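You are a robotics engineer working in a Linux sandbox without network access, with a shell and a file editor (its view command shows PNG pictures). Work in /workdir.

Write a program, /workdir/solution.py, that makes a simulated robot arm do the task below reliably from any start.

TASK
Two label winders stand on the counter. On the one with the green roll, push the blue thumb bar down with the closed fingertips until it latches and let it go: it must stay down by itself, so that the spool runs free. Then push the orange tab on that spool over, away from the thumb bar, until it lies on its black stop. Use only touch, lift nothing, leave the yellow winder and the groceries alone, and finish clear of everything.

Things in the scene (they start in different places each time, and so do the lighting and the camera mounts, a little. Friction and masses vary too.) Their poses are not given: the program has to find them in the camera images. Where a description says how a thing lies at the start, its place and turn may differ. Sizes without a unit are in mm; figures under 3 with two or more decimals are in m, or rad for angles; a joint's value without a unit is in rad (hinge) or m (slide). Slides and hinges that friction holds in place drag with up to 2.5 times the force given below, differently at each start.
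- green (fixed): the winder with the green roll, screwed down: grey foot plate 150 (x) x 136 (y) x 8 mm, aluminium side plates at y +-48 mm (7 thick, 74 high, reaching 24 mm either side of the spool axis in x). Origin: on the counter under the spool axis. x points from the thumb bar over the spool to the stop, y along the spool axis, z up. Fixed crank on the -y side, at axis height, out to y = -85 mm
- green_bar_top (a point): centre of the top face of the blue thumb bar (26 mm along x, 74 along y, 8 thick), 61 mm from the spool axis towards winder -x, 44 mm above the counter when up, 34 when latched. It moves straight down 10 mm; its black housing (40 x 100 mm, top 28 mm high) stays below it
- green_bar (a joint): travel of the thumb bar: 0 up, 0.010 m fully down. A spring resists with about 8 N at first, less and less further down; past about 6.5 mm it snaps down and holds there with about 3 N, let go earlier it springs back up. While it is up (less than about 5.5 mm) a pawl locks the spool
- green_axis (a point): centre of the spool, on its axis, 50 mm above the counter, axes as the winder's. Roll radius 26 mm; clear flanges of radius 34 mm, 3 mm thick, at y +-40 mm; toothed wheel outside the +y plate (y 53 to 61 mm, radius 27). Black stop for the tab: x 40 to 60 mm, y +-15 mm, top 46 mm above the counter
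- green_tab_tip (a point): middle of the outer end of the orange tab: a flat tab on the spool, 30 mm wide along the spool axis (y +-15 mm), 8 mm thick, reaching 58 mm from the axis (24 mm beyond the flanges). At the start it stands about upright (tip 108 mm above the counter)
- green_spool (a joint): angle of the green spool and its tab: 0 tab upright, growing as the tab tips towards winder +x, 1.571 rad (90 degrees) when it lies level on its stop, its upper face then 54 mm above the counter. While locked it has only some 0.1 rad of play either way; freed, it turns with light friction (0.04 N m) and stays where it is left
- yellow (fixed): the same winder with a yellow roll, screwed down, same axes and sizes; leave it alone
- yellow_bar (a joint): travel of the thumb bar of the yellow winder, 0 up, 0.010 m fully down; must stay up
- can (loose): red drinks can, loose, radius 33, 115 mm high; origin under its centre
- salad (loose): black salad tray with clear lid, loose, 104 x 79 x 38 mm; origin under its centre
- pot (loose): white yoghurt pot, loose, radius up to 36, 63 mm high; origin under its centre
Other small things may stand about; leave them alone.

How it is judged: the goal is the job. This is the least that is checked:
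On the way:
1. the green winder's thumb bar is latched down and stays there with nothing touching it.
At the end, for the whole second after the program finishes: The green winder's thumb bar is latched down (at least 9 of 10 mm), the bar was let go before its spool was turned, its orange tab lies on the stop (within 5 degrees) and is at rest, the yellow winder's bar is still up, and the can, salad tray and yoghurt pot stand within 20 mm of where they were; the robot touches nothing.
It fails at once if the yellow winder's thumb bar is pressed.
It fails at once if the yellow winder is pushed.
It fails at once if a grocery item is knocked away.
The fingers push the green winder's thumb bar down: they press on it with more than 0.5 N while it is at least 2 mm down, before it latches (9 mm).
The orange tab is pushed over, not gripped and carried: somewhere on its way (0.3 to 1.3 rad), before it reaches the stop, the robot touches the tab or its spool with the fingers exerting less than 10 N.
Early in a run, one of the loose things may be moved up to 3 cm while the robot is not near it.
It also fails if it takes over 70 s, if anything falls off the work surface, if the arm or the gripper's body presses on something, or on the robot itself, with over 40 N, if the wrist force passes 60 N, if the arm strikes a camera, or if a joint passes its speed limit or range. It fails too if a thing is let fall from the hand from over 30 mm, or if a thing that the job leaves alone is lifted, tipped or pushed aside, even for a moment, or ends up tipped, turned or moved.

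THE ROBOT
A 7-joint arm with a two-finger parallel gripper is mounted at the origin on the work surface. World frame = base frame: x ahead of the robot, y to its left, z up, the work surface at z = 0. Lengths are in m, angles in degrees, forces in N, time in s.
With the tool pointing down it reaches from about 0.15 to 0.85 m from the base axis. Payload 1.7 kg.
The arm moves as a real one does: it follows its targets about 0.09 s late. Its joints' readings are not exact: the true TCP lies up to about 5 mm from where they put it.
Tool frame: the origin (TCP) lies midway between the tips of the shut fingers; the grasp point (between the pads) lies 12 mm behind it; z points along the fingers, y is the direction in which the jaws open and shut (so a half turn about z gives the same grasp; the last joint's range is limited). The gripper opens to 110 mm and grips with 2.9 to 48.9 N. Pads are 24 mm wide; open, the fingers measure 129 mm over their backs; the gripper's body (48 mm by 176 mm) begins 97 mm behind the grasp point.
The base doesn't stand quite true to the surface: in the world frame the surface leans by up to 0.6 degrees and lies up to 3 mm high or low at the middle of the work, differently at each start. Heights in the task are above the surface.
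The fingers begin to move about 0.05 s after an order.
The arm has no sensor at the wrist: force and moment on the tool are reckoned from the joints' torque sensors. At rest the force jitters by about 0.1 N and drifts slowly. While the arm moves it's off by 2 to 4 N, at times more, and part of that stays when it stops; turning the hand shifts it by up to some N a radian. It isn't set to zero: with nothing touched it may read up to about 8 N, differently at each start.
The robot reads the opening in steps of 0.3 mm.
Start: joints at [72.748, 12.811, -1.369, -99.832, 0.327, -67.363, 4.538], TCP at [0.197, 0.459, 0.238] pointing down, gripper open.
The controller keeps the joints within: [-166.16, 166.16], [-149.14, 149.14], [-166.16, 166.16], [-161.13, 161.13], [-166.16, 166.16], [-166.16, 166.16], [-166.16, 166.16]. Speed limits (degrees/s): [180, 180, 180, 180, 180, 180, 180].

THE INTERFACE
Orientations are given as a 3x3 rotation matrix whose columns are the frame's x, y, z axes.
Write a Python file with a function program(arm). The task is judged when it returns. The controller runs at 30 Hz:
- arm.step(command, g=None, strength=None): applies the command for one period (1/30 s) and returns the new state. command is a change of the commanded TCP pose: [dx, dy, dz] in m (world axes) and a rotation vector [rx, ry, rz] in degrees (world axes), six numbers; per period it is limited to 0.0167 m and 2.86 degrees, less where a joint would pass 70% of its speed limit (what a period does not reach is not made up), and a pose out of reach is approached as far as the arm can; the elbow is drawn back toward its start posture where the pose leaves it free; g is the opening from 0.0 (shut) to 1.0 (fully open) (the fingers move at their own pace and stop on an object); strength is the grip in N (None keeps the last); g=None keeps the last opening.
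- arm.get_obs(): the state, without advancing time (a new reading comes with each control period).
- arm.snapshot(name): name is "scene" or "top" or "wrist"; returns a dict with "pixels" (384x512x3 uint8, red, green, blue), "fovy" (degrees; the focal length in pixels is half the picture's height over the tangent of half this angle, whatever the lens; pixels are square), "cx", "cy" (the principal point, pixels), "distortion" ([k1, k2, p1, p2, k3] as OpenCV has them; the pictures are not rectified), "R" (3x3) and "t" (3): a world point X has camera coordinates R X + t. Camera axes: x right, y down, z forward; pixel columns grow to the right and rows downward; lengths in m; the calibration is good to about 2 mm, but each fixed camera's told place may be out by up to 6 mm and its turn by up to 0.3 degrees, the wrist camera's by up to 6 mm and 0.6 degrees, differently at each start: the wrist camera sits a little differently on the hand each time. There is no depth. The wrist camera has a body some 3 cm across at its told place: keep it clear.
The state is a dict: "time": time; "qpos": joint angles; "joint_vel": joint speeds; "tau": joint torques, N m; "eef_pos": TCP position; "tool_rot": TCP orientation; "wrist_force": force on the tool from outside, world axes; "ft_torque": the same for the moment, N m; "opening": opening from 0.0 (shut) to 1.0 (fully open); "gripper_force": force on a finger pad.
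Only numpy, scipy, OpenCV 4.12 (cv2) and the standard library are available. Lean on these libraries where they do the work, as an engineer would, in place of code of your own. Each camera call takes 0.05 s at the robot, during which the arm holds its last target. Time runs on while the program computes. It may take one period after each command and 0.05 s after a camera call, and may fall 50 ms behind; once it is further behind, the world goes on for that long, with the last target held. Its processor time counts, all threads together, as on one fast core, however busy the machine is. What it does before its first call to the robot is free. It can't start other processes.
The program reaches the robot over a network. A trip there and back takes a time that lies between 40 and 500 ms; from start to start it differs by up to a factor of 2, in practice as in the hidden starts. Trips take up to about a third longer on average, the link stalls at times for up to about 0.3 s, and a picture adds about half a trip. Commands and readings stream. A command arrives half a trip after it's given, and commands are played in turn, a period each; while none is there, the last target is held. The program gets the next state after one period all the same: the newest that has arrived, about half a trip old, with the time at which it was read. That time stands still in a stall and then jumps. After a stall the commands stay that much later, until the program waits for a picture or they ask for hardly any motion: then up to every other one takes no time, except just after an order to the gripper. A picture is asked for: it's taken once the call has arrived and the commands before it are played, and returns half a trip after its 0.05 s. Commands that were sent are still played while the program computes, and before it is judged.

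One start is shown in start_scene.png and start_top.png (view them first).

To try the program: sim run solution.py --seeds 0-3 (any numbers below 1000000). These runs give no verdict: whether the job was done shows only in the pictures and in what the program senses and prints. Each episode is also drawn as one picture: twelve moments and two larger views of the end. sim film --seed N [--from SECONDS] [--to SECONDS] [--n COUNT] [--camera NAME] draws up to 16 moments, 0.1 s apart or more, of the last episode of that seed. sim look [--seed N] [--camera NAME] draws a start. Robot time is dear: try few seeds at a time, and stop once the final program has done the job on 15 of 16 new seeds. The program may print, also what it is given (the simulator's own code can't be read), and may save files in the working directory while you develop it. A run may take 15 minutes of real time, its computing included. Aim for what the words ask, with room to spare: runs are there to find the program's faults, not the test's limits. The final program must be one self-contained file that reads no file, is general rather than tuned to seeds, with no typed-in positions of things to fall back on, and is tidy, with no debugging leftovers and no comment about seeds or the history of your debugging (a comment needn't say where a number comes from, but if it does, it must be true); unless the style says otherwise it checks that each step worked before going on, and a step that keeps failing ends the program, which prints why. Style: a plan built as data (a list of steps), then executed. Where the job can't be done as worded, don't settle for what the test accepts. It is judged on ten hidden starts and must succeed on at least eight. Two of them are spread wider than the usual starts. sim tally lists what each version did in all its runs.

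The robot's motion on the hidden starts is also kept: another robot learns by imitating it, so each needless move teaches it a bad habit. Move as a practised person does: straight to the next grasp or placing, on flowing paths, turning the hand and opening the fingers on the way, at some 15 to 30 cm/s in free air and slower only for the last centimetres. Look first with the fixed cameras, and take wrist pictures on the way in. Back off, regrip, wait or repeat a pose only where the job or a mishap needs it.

View /workdir/start_scene.png

View /workdir/start_top.png

```bash
cd /workdir; ls -la; sim --help; sim run --help; sim look --help; sim film --help; python3 -V; nproc
```

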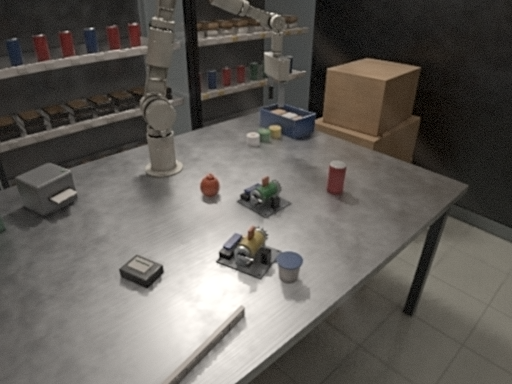

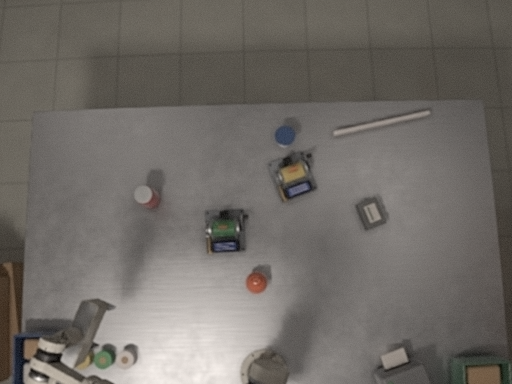

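```text
total 532
drwxr-xr-x  3 agent agent   4096 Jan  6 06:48 .
drwxr-xr-x 23 root  root    4096 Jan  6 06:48 ..
drwxr-xr-x  2 agent agent   4096 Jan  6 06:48 pics
-rw-r--r--  1 agent agent 280350 Jan  1  1970 start_scene.png
-rw-r--r--  1 agent agent 248506 Jan  1  1970 start_top.png
usage: sim [-h] {run,look,film,tally} ...

positional arguments:
  {run,look,film,tally}

options:
  -h, --help            show this help message and exit
usage: sim run [-h] [--seeds SEEDS] [--film] program

positional arguments:
  program

options:
  -h, --help     show this help message and exit
  --seeds SEEDS
  --film
usage: sim look [-h] [--seed SEED] [--camera CAMERA]

options:
  -h, --help       show this help message and exit
  --seed SEED
  --camera CAMERA
usage: sim film [-h] [--seed SEED] [--from START] [--to STOP] [--n N]
                [--camera CAMERA]

options:
  -h, --help       show this help message and exit
  --seed SEED
  --from START
  --to STOP
  --n N
  --camera CAMERA
Python 3.13.15
4
```

```bash
cd /workdir; for s in 0 1 2 3 4 5; do sim look --seed $s --camera top; done; sim look --seed 0 --camera wrist; sim look --seed 0; ls pics; sim tally
```

```text
picture: /workdir/pics/look_1.png
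picture: /workdir/pics/look_2.png
picture: /workdir/pics/look_3.png
picture: /workdir/pics/look_4.png
picture: /workdir/pics/look_5.png
picture: /workdir/pics/look_6.png
picture: /workdir/pics/look_7.png
picture: /workdir/pics/look_8.png
look_1.png
look_2.png
look_3.png
look_4.png
look_5.png
look_6.png
look_7.png
look_8.png
no runs yet
```

```bash
cd /workdir; python3 -c "
import cv2,numpy as np
im=[cv2.imread(f'pics/look_{i}.png') for i in range(1,9)]
print([i.shape for i in im])
im=[cv2.resize(i,(512,384)) for i in im]
cv2.imwrite('m.png',np.vstack([np.hstack(im[0:3]),np.hstack(im[3:6]),np.hstack(im[6:8]+[im[0]*0])]))"
```

View /workdir/m.png

```text
[(384, 512, 3), (384, 512, 3), (384, 512, 3), (384, 512, 3), (384, 512, 3), (384, 512, 3), (384, 512, 3), (384, 512, 3)]
```

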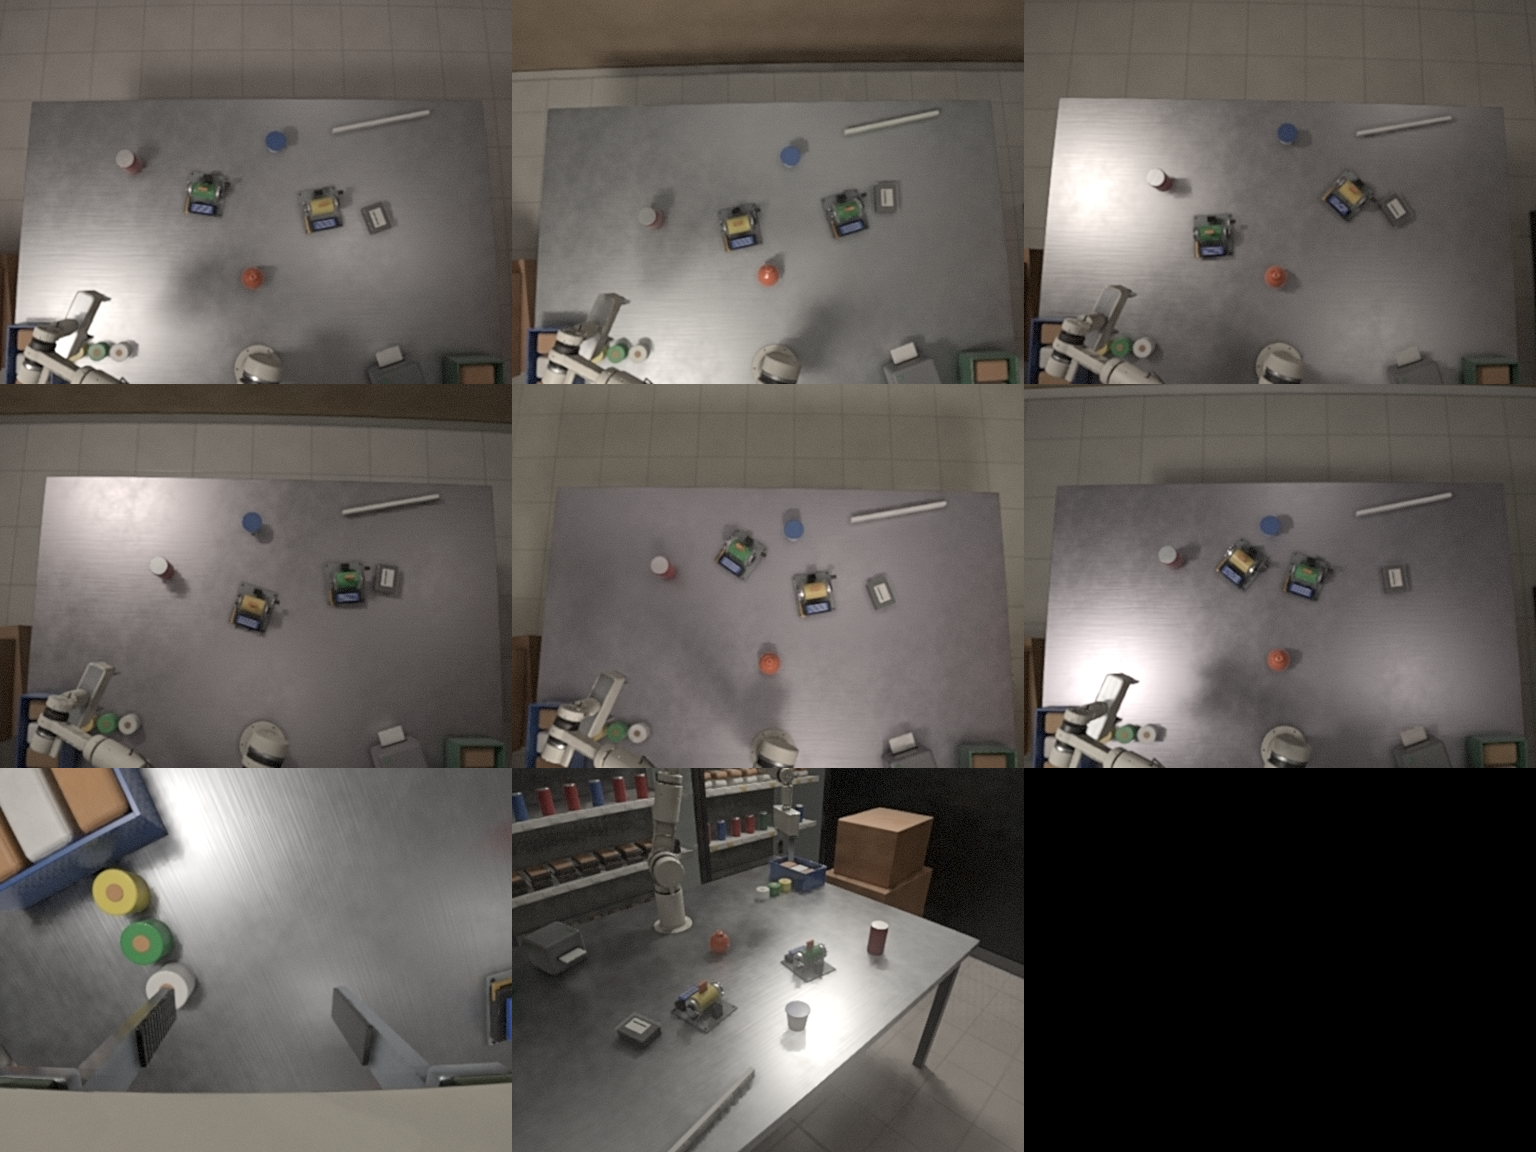

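```bash
cd /workdir; mkdir -p data; cat > probe0.py <<'E'
import numpy as np, pickle, time
def program(arm):
    o=arm.get_obs(); print(o)
    d={n:arm.snapshot(n) for n in ("top","scene","wrist")}
    d['obs']=o
    for n in ("top","scene","wrist"):
        print(n,{k:v for k,v in d[n].items() if k!='pixels'})
    print(arm.get_obs()['time'])
    for i in range(45):
        o=arm.step([0]*6,g=0.0)
        if i%5==0: print(o['time'],o['opening'],o['wrist_force'])
    d['closed']=arm.snapshot('wrist'); d['obs2']=arm.get_obs()
    pickle.dump(d,open('data/p0.pkl','wb'))
E
sim run probe0.py --seeds 0; ls data pics
```

```text
seed 0: ran (4.55 s)
  peaks (forces smoothed over 0.04 s; joint_speed as a share of its limit): {'wrist_N': 0.02, 'joint_speed': 0.0}
  printed:
    {'time': 0.0, 'qpos': array([ 72.74805618,  12.85009234,  -1.36575189, -99.83497024,
             0.33254554, -67.36749629,   4.53864343]), 'joint_vel': array([-0.10613392, -0.03950134, -0.08016378, -0.02947478,  0.06602964,
            0.23192364, -0.00388083]), 'tau': array([  0.62800553, -20.06328722,  -0.31869762,  11.86132134,
            -0.13341767,  -0.55174614,  -0.10143673]), 'eef_pos': array([0.19731807, 0.45934021, 0.23810755]), 'tool_rot': array([[ 3.94749768e-01,  9.18788613e-01, -3.24059707e-04],
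           [ 9.18788276e-01, -3.94749901e-01, -7.87518701e-04],
           [-8.51485753e-04,  1.31305654e-05, -9.99999637e-01]]), 'wrist_force': array([ 1.8690349 ,  1.57626348, -2.51163767]), 'ft_torque': array([ 0.18621509, -0.41368968, -0.12209997]), 'gripper_force': 0.0, 'opening': 1.0013503715787566}
    top {'fovy': 46.98305653642851, 'cx': 258.3768252036329, 'cy': 195.61098665173174, 'distortion': array([-0.07374688,  0.        ,  0.        ,  0.        ,  0.        ]), 'R': array([[-0.00731575, -0.99996268, -0.00459617],
           [-0.98782398,  0.00794109, -0.15537285],
           [ 0.15540354,  0.00340354, -0.98784521]]), 't': array([0.00161212, 0.58859891, 1.47908566])}
    scene {'fovy': 54.42168735515471, 'cx': 255.0625050699875, 'cy': 195.77824093037583, 'distortion': array([-0.10437023,  0.        ,  0.        ,  0.        ,  0.        ]), 'R': array([[ 0.68597216,  0.72760004,  0.00635418],
           [ 0.40446698, -0.37403805, -0.83456696],
           [-0.60485425,  0.57505975, -0.55086987]]), 't': array([-0.40001031, -0.15220789,  1.57522301])}
    wrist {'fovy': 71.12764980498984, 'cx': 255.47058430012882, 'cy': 192.04444288356055, 'distortion': array([-0.05549967,  0.        ,  0.        ,  0.        ,  0.        ]), 'R': array([[ 9.18942616e-01, -3.94391232e-01,  1.56752257e-04],
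           [-3.83166122e-01, -8.92693506e-01,  2.37238335e-01],
           [-9.34247872e-02, -2.18068478e-01, -9.71451465e-01]]), 't': array([-0.00427712,  0.45613109,  0.53875693])}
    1.1833
    1.2167 1.0013503715787566 [ 2.01742727  1.28488777 -2.48410942]
    1.3833 1.0013503715787566 [ 1.97629527  1.18559862 -2.45235398]
    1.5167 0.9758201921334059 [ 2.01376111  1.24581582 -2.44210353]
    1.675 0.7715787565706 [ 2.03241269  1.27671071 -2.40534565]
    1.8417 0.5276237085372486 [ 2.06638477  1.30405073 -2.50191639]
    2.0083 0.28650534710893605 [ 2.21206909  1.3889361  -2.46506406]
    2.2167 0.019856806235272795 [ 2.13123866  1.42300592 -2.65817878]
    2.3417 0.002836686605038971 [ 2.20432215  1.43724944 -2.64465518]
    2.5333 0.002836686605038971 [ 2.01202355  1.40682459 -2.59519676]
seed 0 drawn, picture: /workdir/pics/film_1_0.png
1 run
data:
p0.pkl

pics:
film_1_0.png
look_1.png
look_2.png
look_3.png
look_4.png
look_5.png
look_6.png
look_7.png
look_8.png
```

```bash
cd /workdir; python3 -c "
import cv2,numpy as np,pickle
d=pickle.load(open('data/p0.pkl','rb'))
w=d['closed'];o=d['obs2']
C=-w['R'].T@w['t'];Rt=o['tool_rot']
print('cam in tool',Rt.T@(C-o['eef_pos']));print(Rt.T@w['R'].T)
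for n in ('top','scene'): print(-d[n]['R'].T@d[n]['t'])
f=192/np.tan(np.radians(w['fovy']/2));K=np.array([[f,0,w['cx']],[0,f,w['cy']],[0,0,1]])
print(f,cv2.projectPoints(o['eef_pos'][None],cv2.Rodrigues(w['R'])[0],w['t'],K,w['distortion'])[0])
a=cv2.resize(w['pixels'][...,::-1],None,fx=2,fy=2,interpolation=cv2.INTER_CUBIC)
b=cv2.resize(d['top']['pixels'][150:250,160:360,::-1],(1024,512),interpolation=cv2.INTER_CUBIC)
cv2.imwrite('m.png',np.vstack([a,b]))"
```

View /workdir/m.png

```text
cam in tool [ 0.0708316   0.00401977 -0.17709561]
[[ 3.91595235e-04 -9.71638189e-01 -2.36472146e-01]
 [ 9.99999913e-01  3.45804365e-04  2.35116375e-04]
 [-1.46674949e-04 -2.36472217e-01  9.71638240e-01]]
[ 0.35158876 -0.00809618  1.55256738]
[ 1.28873933 -0.67173138  0.74325697]
268.5408109437504 [[[249.68400529 230.31845666]]]
```

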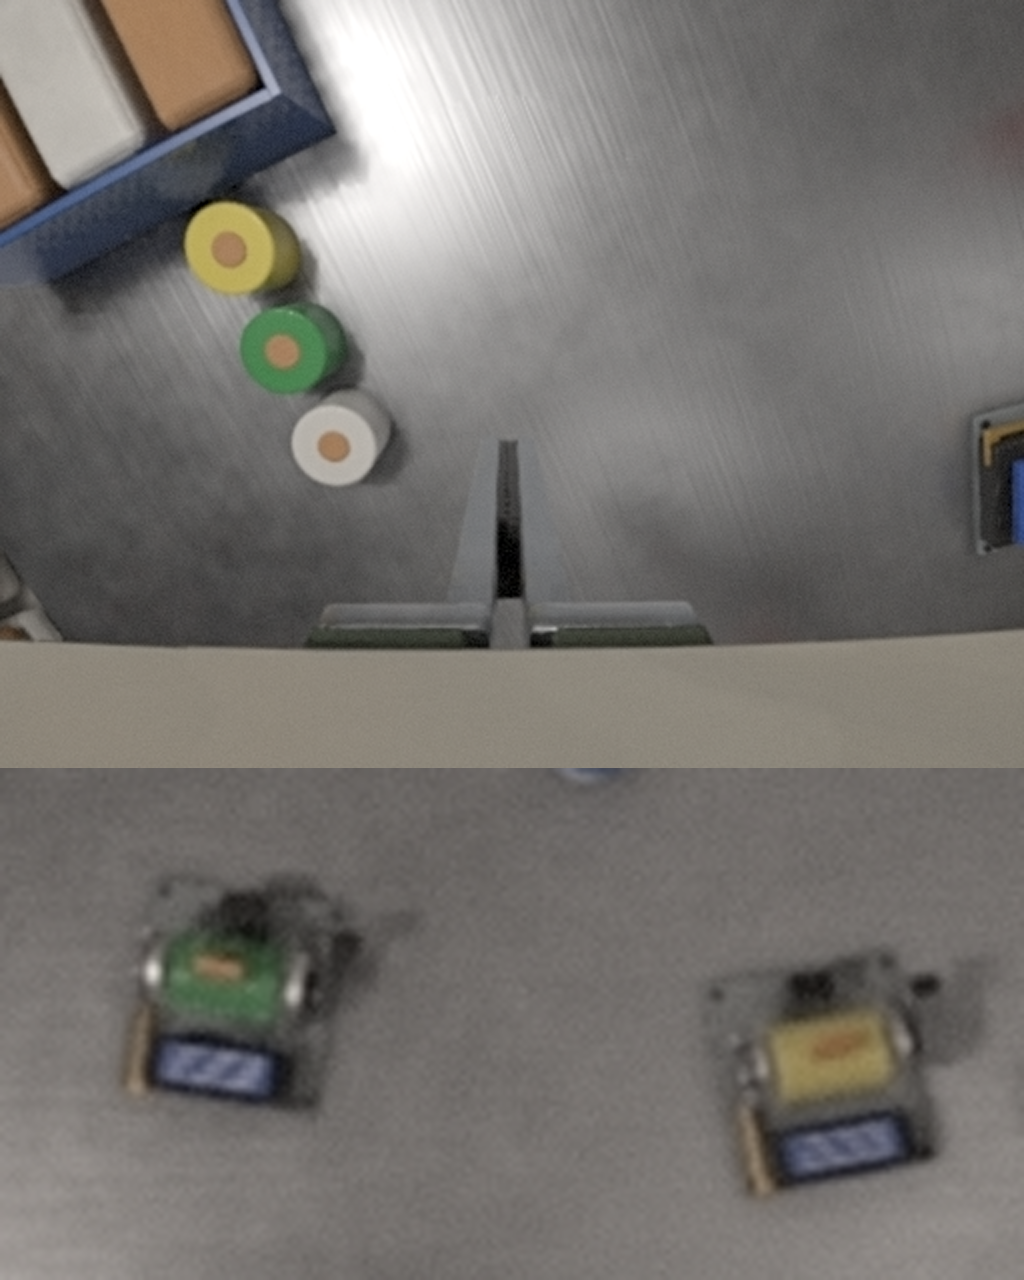

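```bash
cd /workdir; python3 -c "
import cv2,numpy as np
out=[]
pos=[(205,195),(335,213),(188,236),(347,200),(228,170),(283,192)]
for i,(u,v) in enumerate(pos):
    im=cv2.imread(f'pics/look_{i+1}.png')[v-32:v+32,u-32:u+32]
    f=cv2.GaussianBlur(im.astype(np.float32),(0,0),0.7);b,g,r=f[...,0],f[...,1],f[...,2];s=b+g+r+30
    ch=[(g-np.maximum(r,b))/s,(b-np.maximum(r,g))/s,(r-np.maximum(g,b))/s]
    print([round(float(c.max()),3) for c in ch],[round(float(np.median(c)),3) for c in ch])
    out.append(np.vstack([cv2.resize(x,(256,256),interpolation=cv2.INTER_NEAREST) for x in [im]+[cv2.cvtColor(np.clip(c*1500,0,255).astype(np.uint8),cv2.COLOR_GRAY2BGR) for c in ch]]))
cv2.imwrite('m.png',np.hstack(out))"
```

View /workdir/m.png

```text
[0.11, 0.094, 0.063] [-0.011, -0.019, 0.011]
[0.115, 0.081, 0.06] [-0.008, -0.018, 0.007]
[0.119, 0.094, 0.06] [-0.014, -0.024, 0.014]
[0.131, 0.092, 0.073] [-0.02, -0.026, 0.019]
[0.113, 0.079, 0.086] [-0.019, -0.02, 0.019]
[0.115, 0.108, 0.072] [-0.017, -0.015, 0.015]
```

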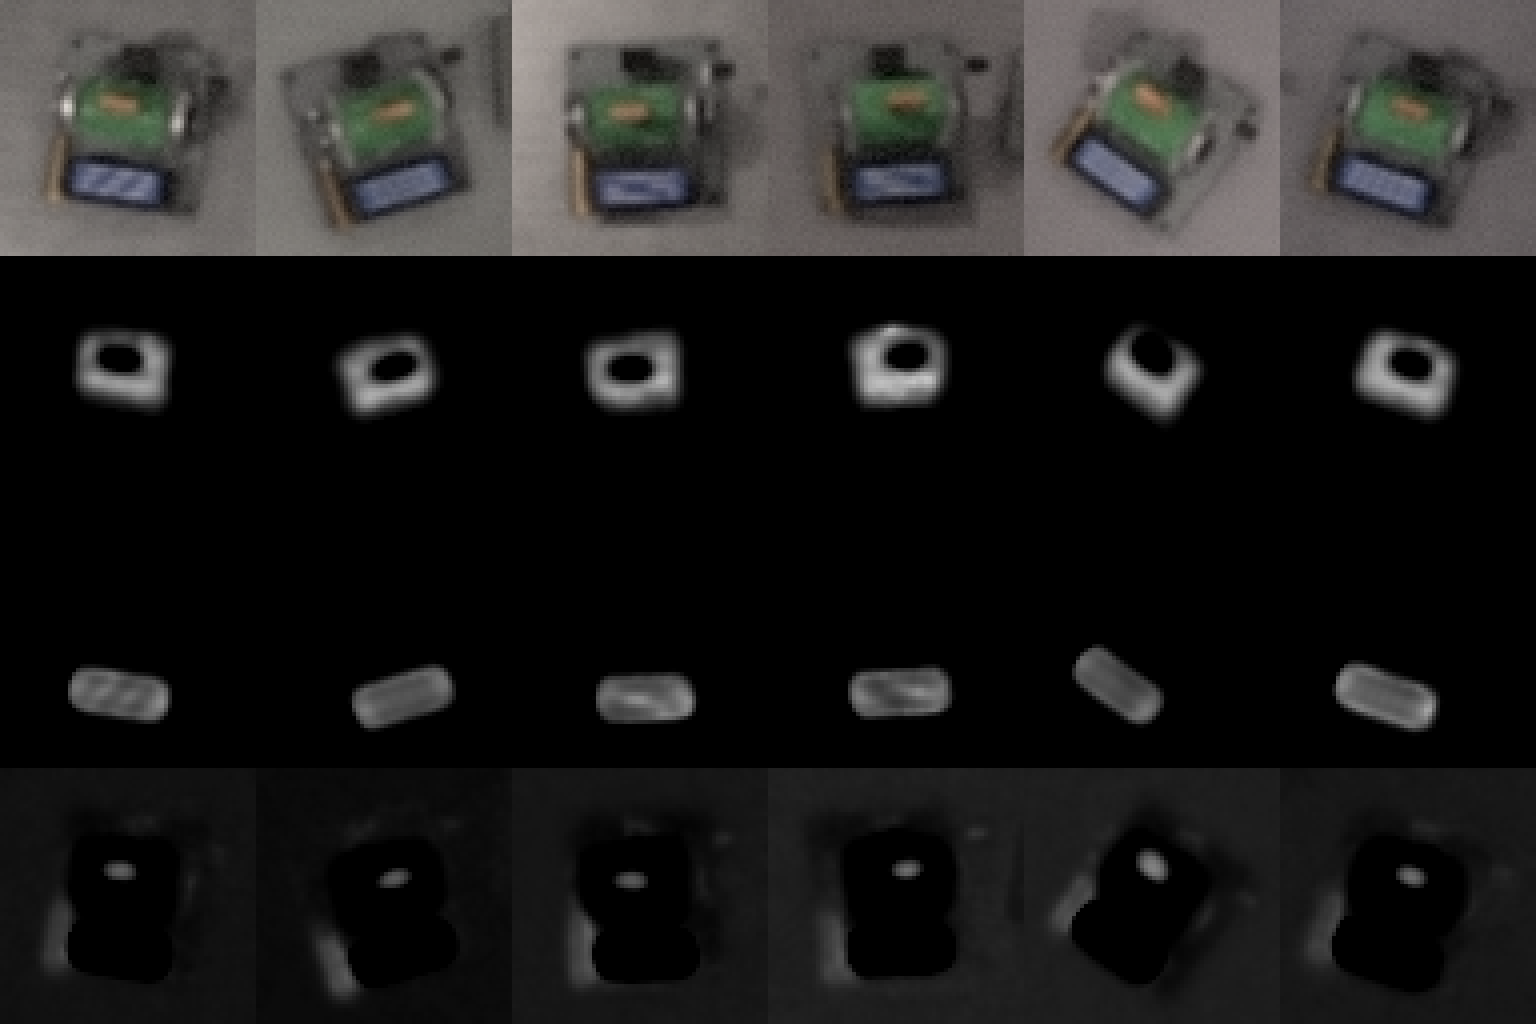

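```bash
cd /workdir; cat > common.py <<'E'
import numpy as np, cv2, pickle, time
from scipy.spatial.transform import Rotation as Rot
def Kof(s):
    f=192/np.tan(np.radians(s['fovy']/2));return np.array([[f,0,s['cx']],[0,f,s['cy']],[0,0,1]])
def back(s,uv,z):
    n=cv2.undistortPoints(np.asarray(uv,float).reshape(-1,1,2),Kof(s),s['distortion']).reshape(-1,2)
    d=np.c_[n,np.ones(len(n))]@s['R'];C=-s['R'].T@s['t']
    return C+d*((z-C[2])/d[:,2])[:,None]
def proj(s,X):
    return cv2.projectPoints(np.asarray(X,float).reshape(-1,3),cv2.Rodrigues(s['R'])[0],s['t'],Kof(s),s['distortion'])[0].reshape(-1,2)
def exc(px,c):
    f=cv2.GaussianBlur(px.astype(np.float32),(0,0),0.7)
    return (f[...,c]-np.delete(f,c,2).max(2))/(f.sum(2)+30)
def blobs(s,c,z):
    m=(exc(s['pixels'],c)>0.035).astype(np.uint8);out=[]
    for k in cv2.findContours(m,cv2.RETR_EXTERNAL,cv2.CHAIN_APPROX_NONE)[0]:
        if len(k)<15: continue
        (x,y),(a,b),t=cv2.minAreaRect((back(s,k,z)[:,:2]*1000).astype(np.float32))
        if a<b:a,b,t=b,a,t+90
        out.append((np.array([x,y])/1000,a,b,np.radians(t)))
    return out
def coarse(s):
    for g in blobs(s,1,.055):
        for b in blobs(s,2,.044):
            d=g[0]-b[0]
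            if abs(np.linalg.norm(d)-.061)<.015 and 60<b[1]<95:
                print(g,b,np.linalg.norm(d))
                ex=np.array([np.sin(b[3]),-np.cos(b[3])]);ex*=np.sign(ex@d)
                return b[0]+.061*ex,np.arctan2(ex[1],ex[0])
E
cat common.py > probe1.py; cat >> probe1.py <<'E'
def program(arm):
    o=arm.get_obs(); D={'log':[],'pics':[]}
    top=arm.snapshot('top'); D['top']=top
    c,yaw=coarse(top); print(c,np.degrees(yaw)); D['c']=(c,yaw)
    W=Rot.from_euler('z',yaw); Rg=W*Rot.from_matrix(np.diag([1,-1,-1.]))
    st={'p':o['eef_pos'].copy(),'R':Rot.from_matrix(o['tool_rot'])}
    w=lambda *a: np.r_[c,0]+W.apply(np.array(a)/1000)
    def step(p,R):
        o=arm.step(np.r_[p-st['p'],np.degrees((R*st['R'].inv()).as_rotvec())],g=0.,strength=8)
        st['p'],st['R']=p,R; D['log'].append((p,o)); return o
    def go(p,T):
        p0,R0=st['p'],st['R'];rv=(Rg*R0.inv()).as_rotvec();n=int(T*30)
        for i in range(1,n+1):
            s=(1-np.cos(np.pi*i/n))/2
            step(p0+(p-p0)*s,Rot.from_rotvec(rv*s)*R0)
    def pic():
        s=arm.snapshot('wrist');o=arm.get_obs();D['pics'].append((s,o,st['p'],len(D['log'])));print(o['time'],o['eef_pos']-st['p'],o['qpos'].round(1))
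    go(w(-61,0,150),2.5);pic();pic()
    go(w(-61,0,100),.6);pic()
    go(w(-61,0,60),.6);pic()
    f0=step(st['p'],Rg)['wrist_force'][2]
    while st['p'][2]>0.024:
        o=step(st['p']-[0,0,.008/30],Rg)
        if o['wrist_force'][2]-f0>18:break
    go(w(-61,0,60),1.0);pic()
    go(w(-30,0,97),.7);pic()
    pickle.dump(D,open('data/p1_%d.pkl'%(c[0]*1e4),'wb'))
E
sim run probe1.py --seeds 0-1; ls data
```

```text
seed 0: ran (13.68 s)
  peaks (forces smoothed over 0.04 s; joint_speed as a share of its limit): {'wrist_N': 38.75, 'joint_speed': 0.14}
  printed:
    (array([0.60662579, 0.18755533]), 76.51631927490234, 59.374900817871094, np.float64(1.5620299994346827)) (array([0.54745349, 0.19121091]), 85.67459869384766, 37.039154052734375, np.float64(1.3985968633425911)) 0.05928511287077861
    [0.60755132 0.18075858] -9.866302490234371
    3.2417 [-2.21660851e-04  2.13621888e-04  1.88972857e-05] [ 33.4  28.9 -14.1 -91.9   7.8 -60.2  27. ]
    3.8083 [-3.79290330e-05  1.56819158e-04  1.33979223e-04] [ 33.4  28.9 -14.  -91.9   7.7 -60.2  27.1]
    4.8333 [-0.00029504 -0.0001104  -0.00020836] [ 31.   31.4 -10.5 -95.2   6.7 -54.1  27.8]
    5.9417 [-1.66246179e-04 -9.71759070e-05 -6.15295387e-05] [ 29.   33.7  -7.8 -97.4   5.7 -49.3  28.7]
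    11.0833 [5.80728226e-05 3.70521482e-05 3.20533601e-04] [ 23.9  32.1  -0.6 -99.    0.4 -48.9  33. ]
    12.2667 [ 1.42500808e-04 -3.45300473e-05  4.13280836e-04] [ 21.6  31.8   0.3 -93.1  -0.2 -55.1  31.9]
seed 1: ran (14.47 s)
  peaks (forces smoothed over 0.04 s; joint_speed as a share of its limit): {'wrist_N': 44.41, 'joint_speed': 0.38}
  printed:
    (array([ 0.52800879, -0.25216899]), 77.38587951660156, 58.38890075683594, np.float64(1.8137961109192835)) (array([ 0.46958508, -0.26483685]), 86.62213897705078, 36.851356506347656, np.float64(1.843567089402575)) 0.05978130272298219
    [ 0.5283298 -0.2484034] 15.628613471984865
    3.425 [-7.68211912e-04  6.45679714e-05  2.16133572e-04] [ -7.5  27.4 -23.7 -96.6  12.6 -58.5 -51.1]
    3.9167 [-2.44231729e-05 -2.73042987e-05  7.01550305e-05] [ -7.5  27.5 -23.7 -96.5  12.6 -58.6 -51. ]
    5.0833 [-0.00010873 -0.00013846 -0.00059369] [ -11.5   29.6  -18.2 -100.1   11.2  -52.1  -50. ]
    6.1917 [-1.88006671e-04 -8.27248700e-06 -4.35093897e-04] [ -14.7   31.7  -13.9 -102.6    9.9  -46.9  -49. ]
    11.7667 [4.30659761e-05 3.98294671e-05 7.41302355e-06] [ -22.9   28.9   -2.6 -105.     1.8  -46.1  -42.1]
    13.025 [0.00017435 0.00014318 0.00013348] [ -21.7   27.8   -1.5 -100.1    0.9  -52.   -39.2]
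seed 0 drawn, picture: /workdir/pics/film_3_0.png
seed 1 drawn, picture: /workdir/pics/film_3_1.png
2 run
p0.pkl
p1_5283.pkl
p1_6075.pkl
```

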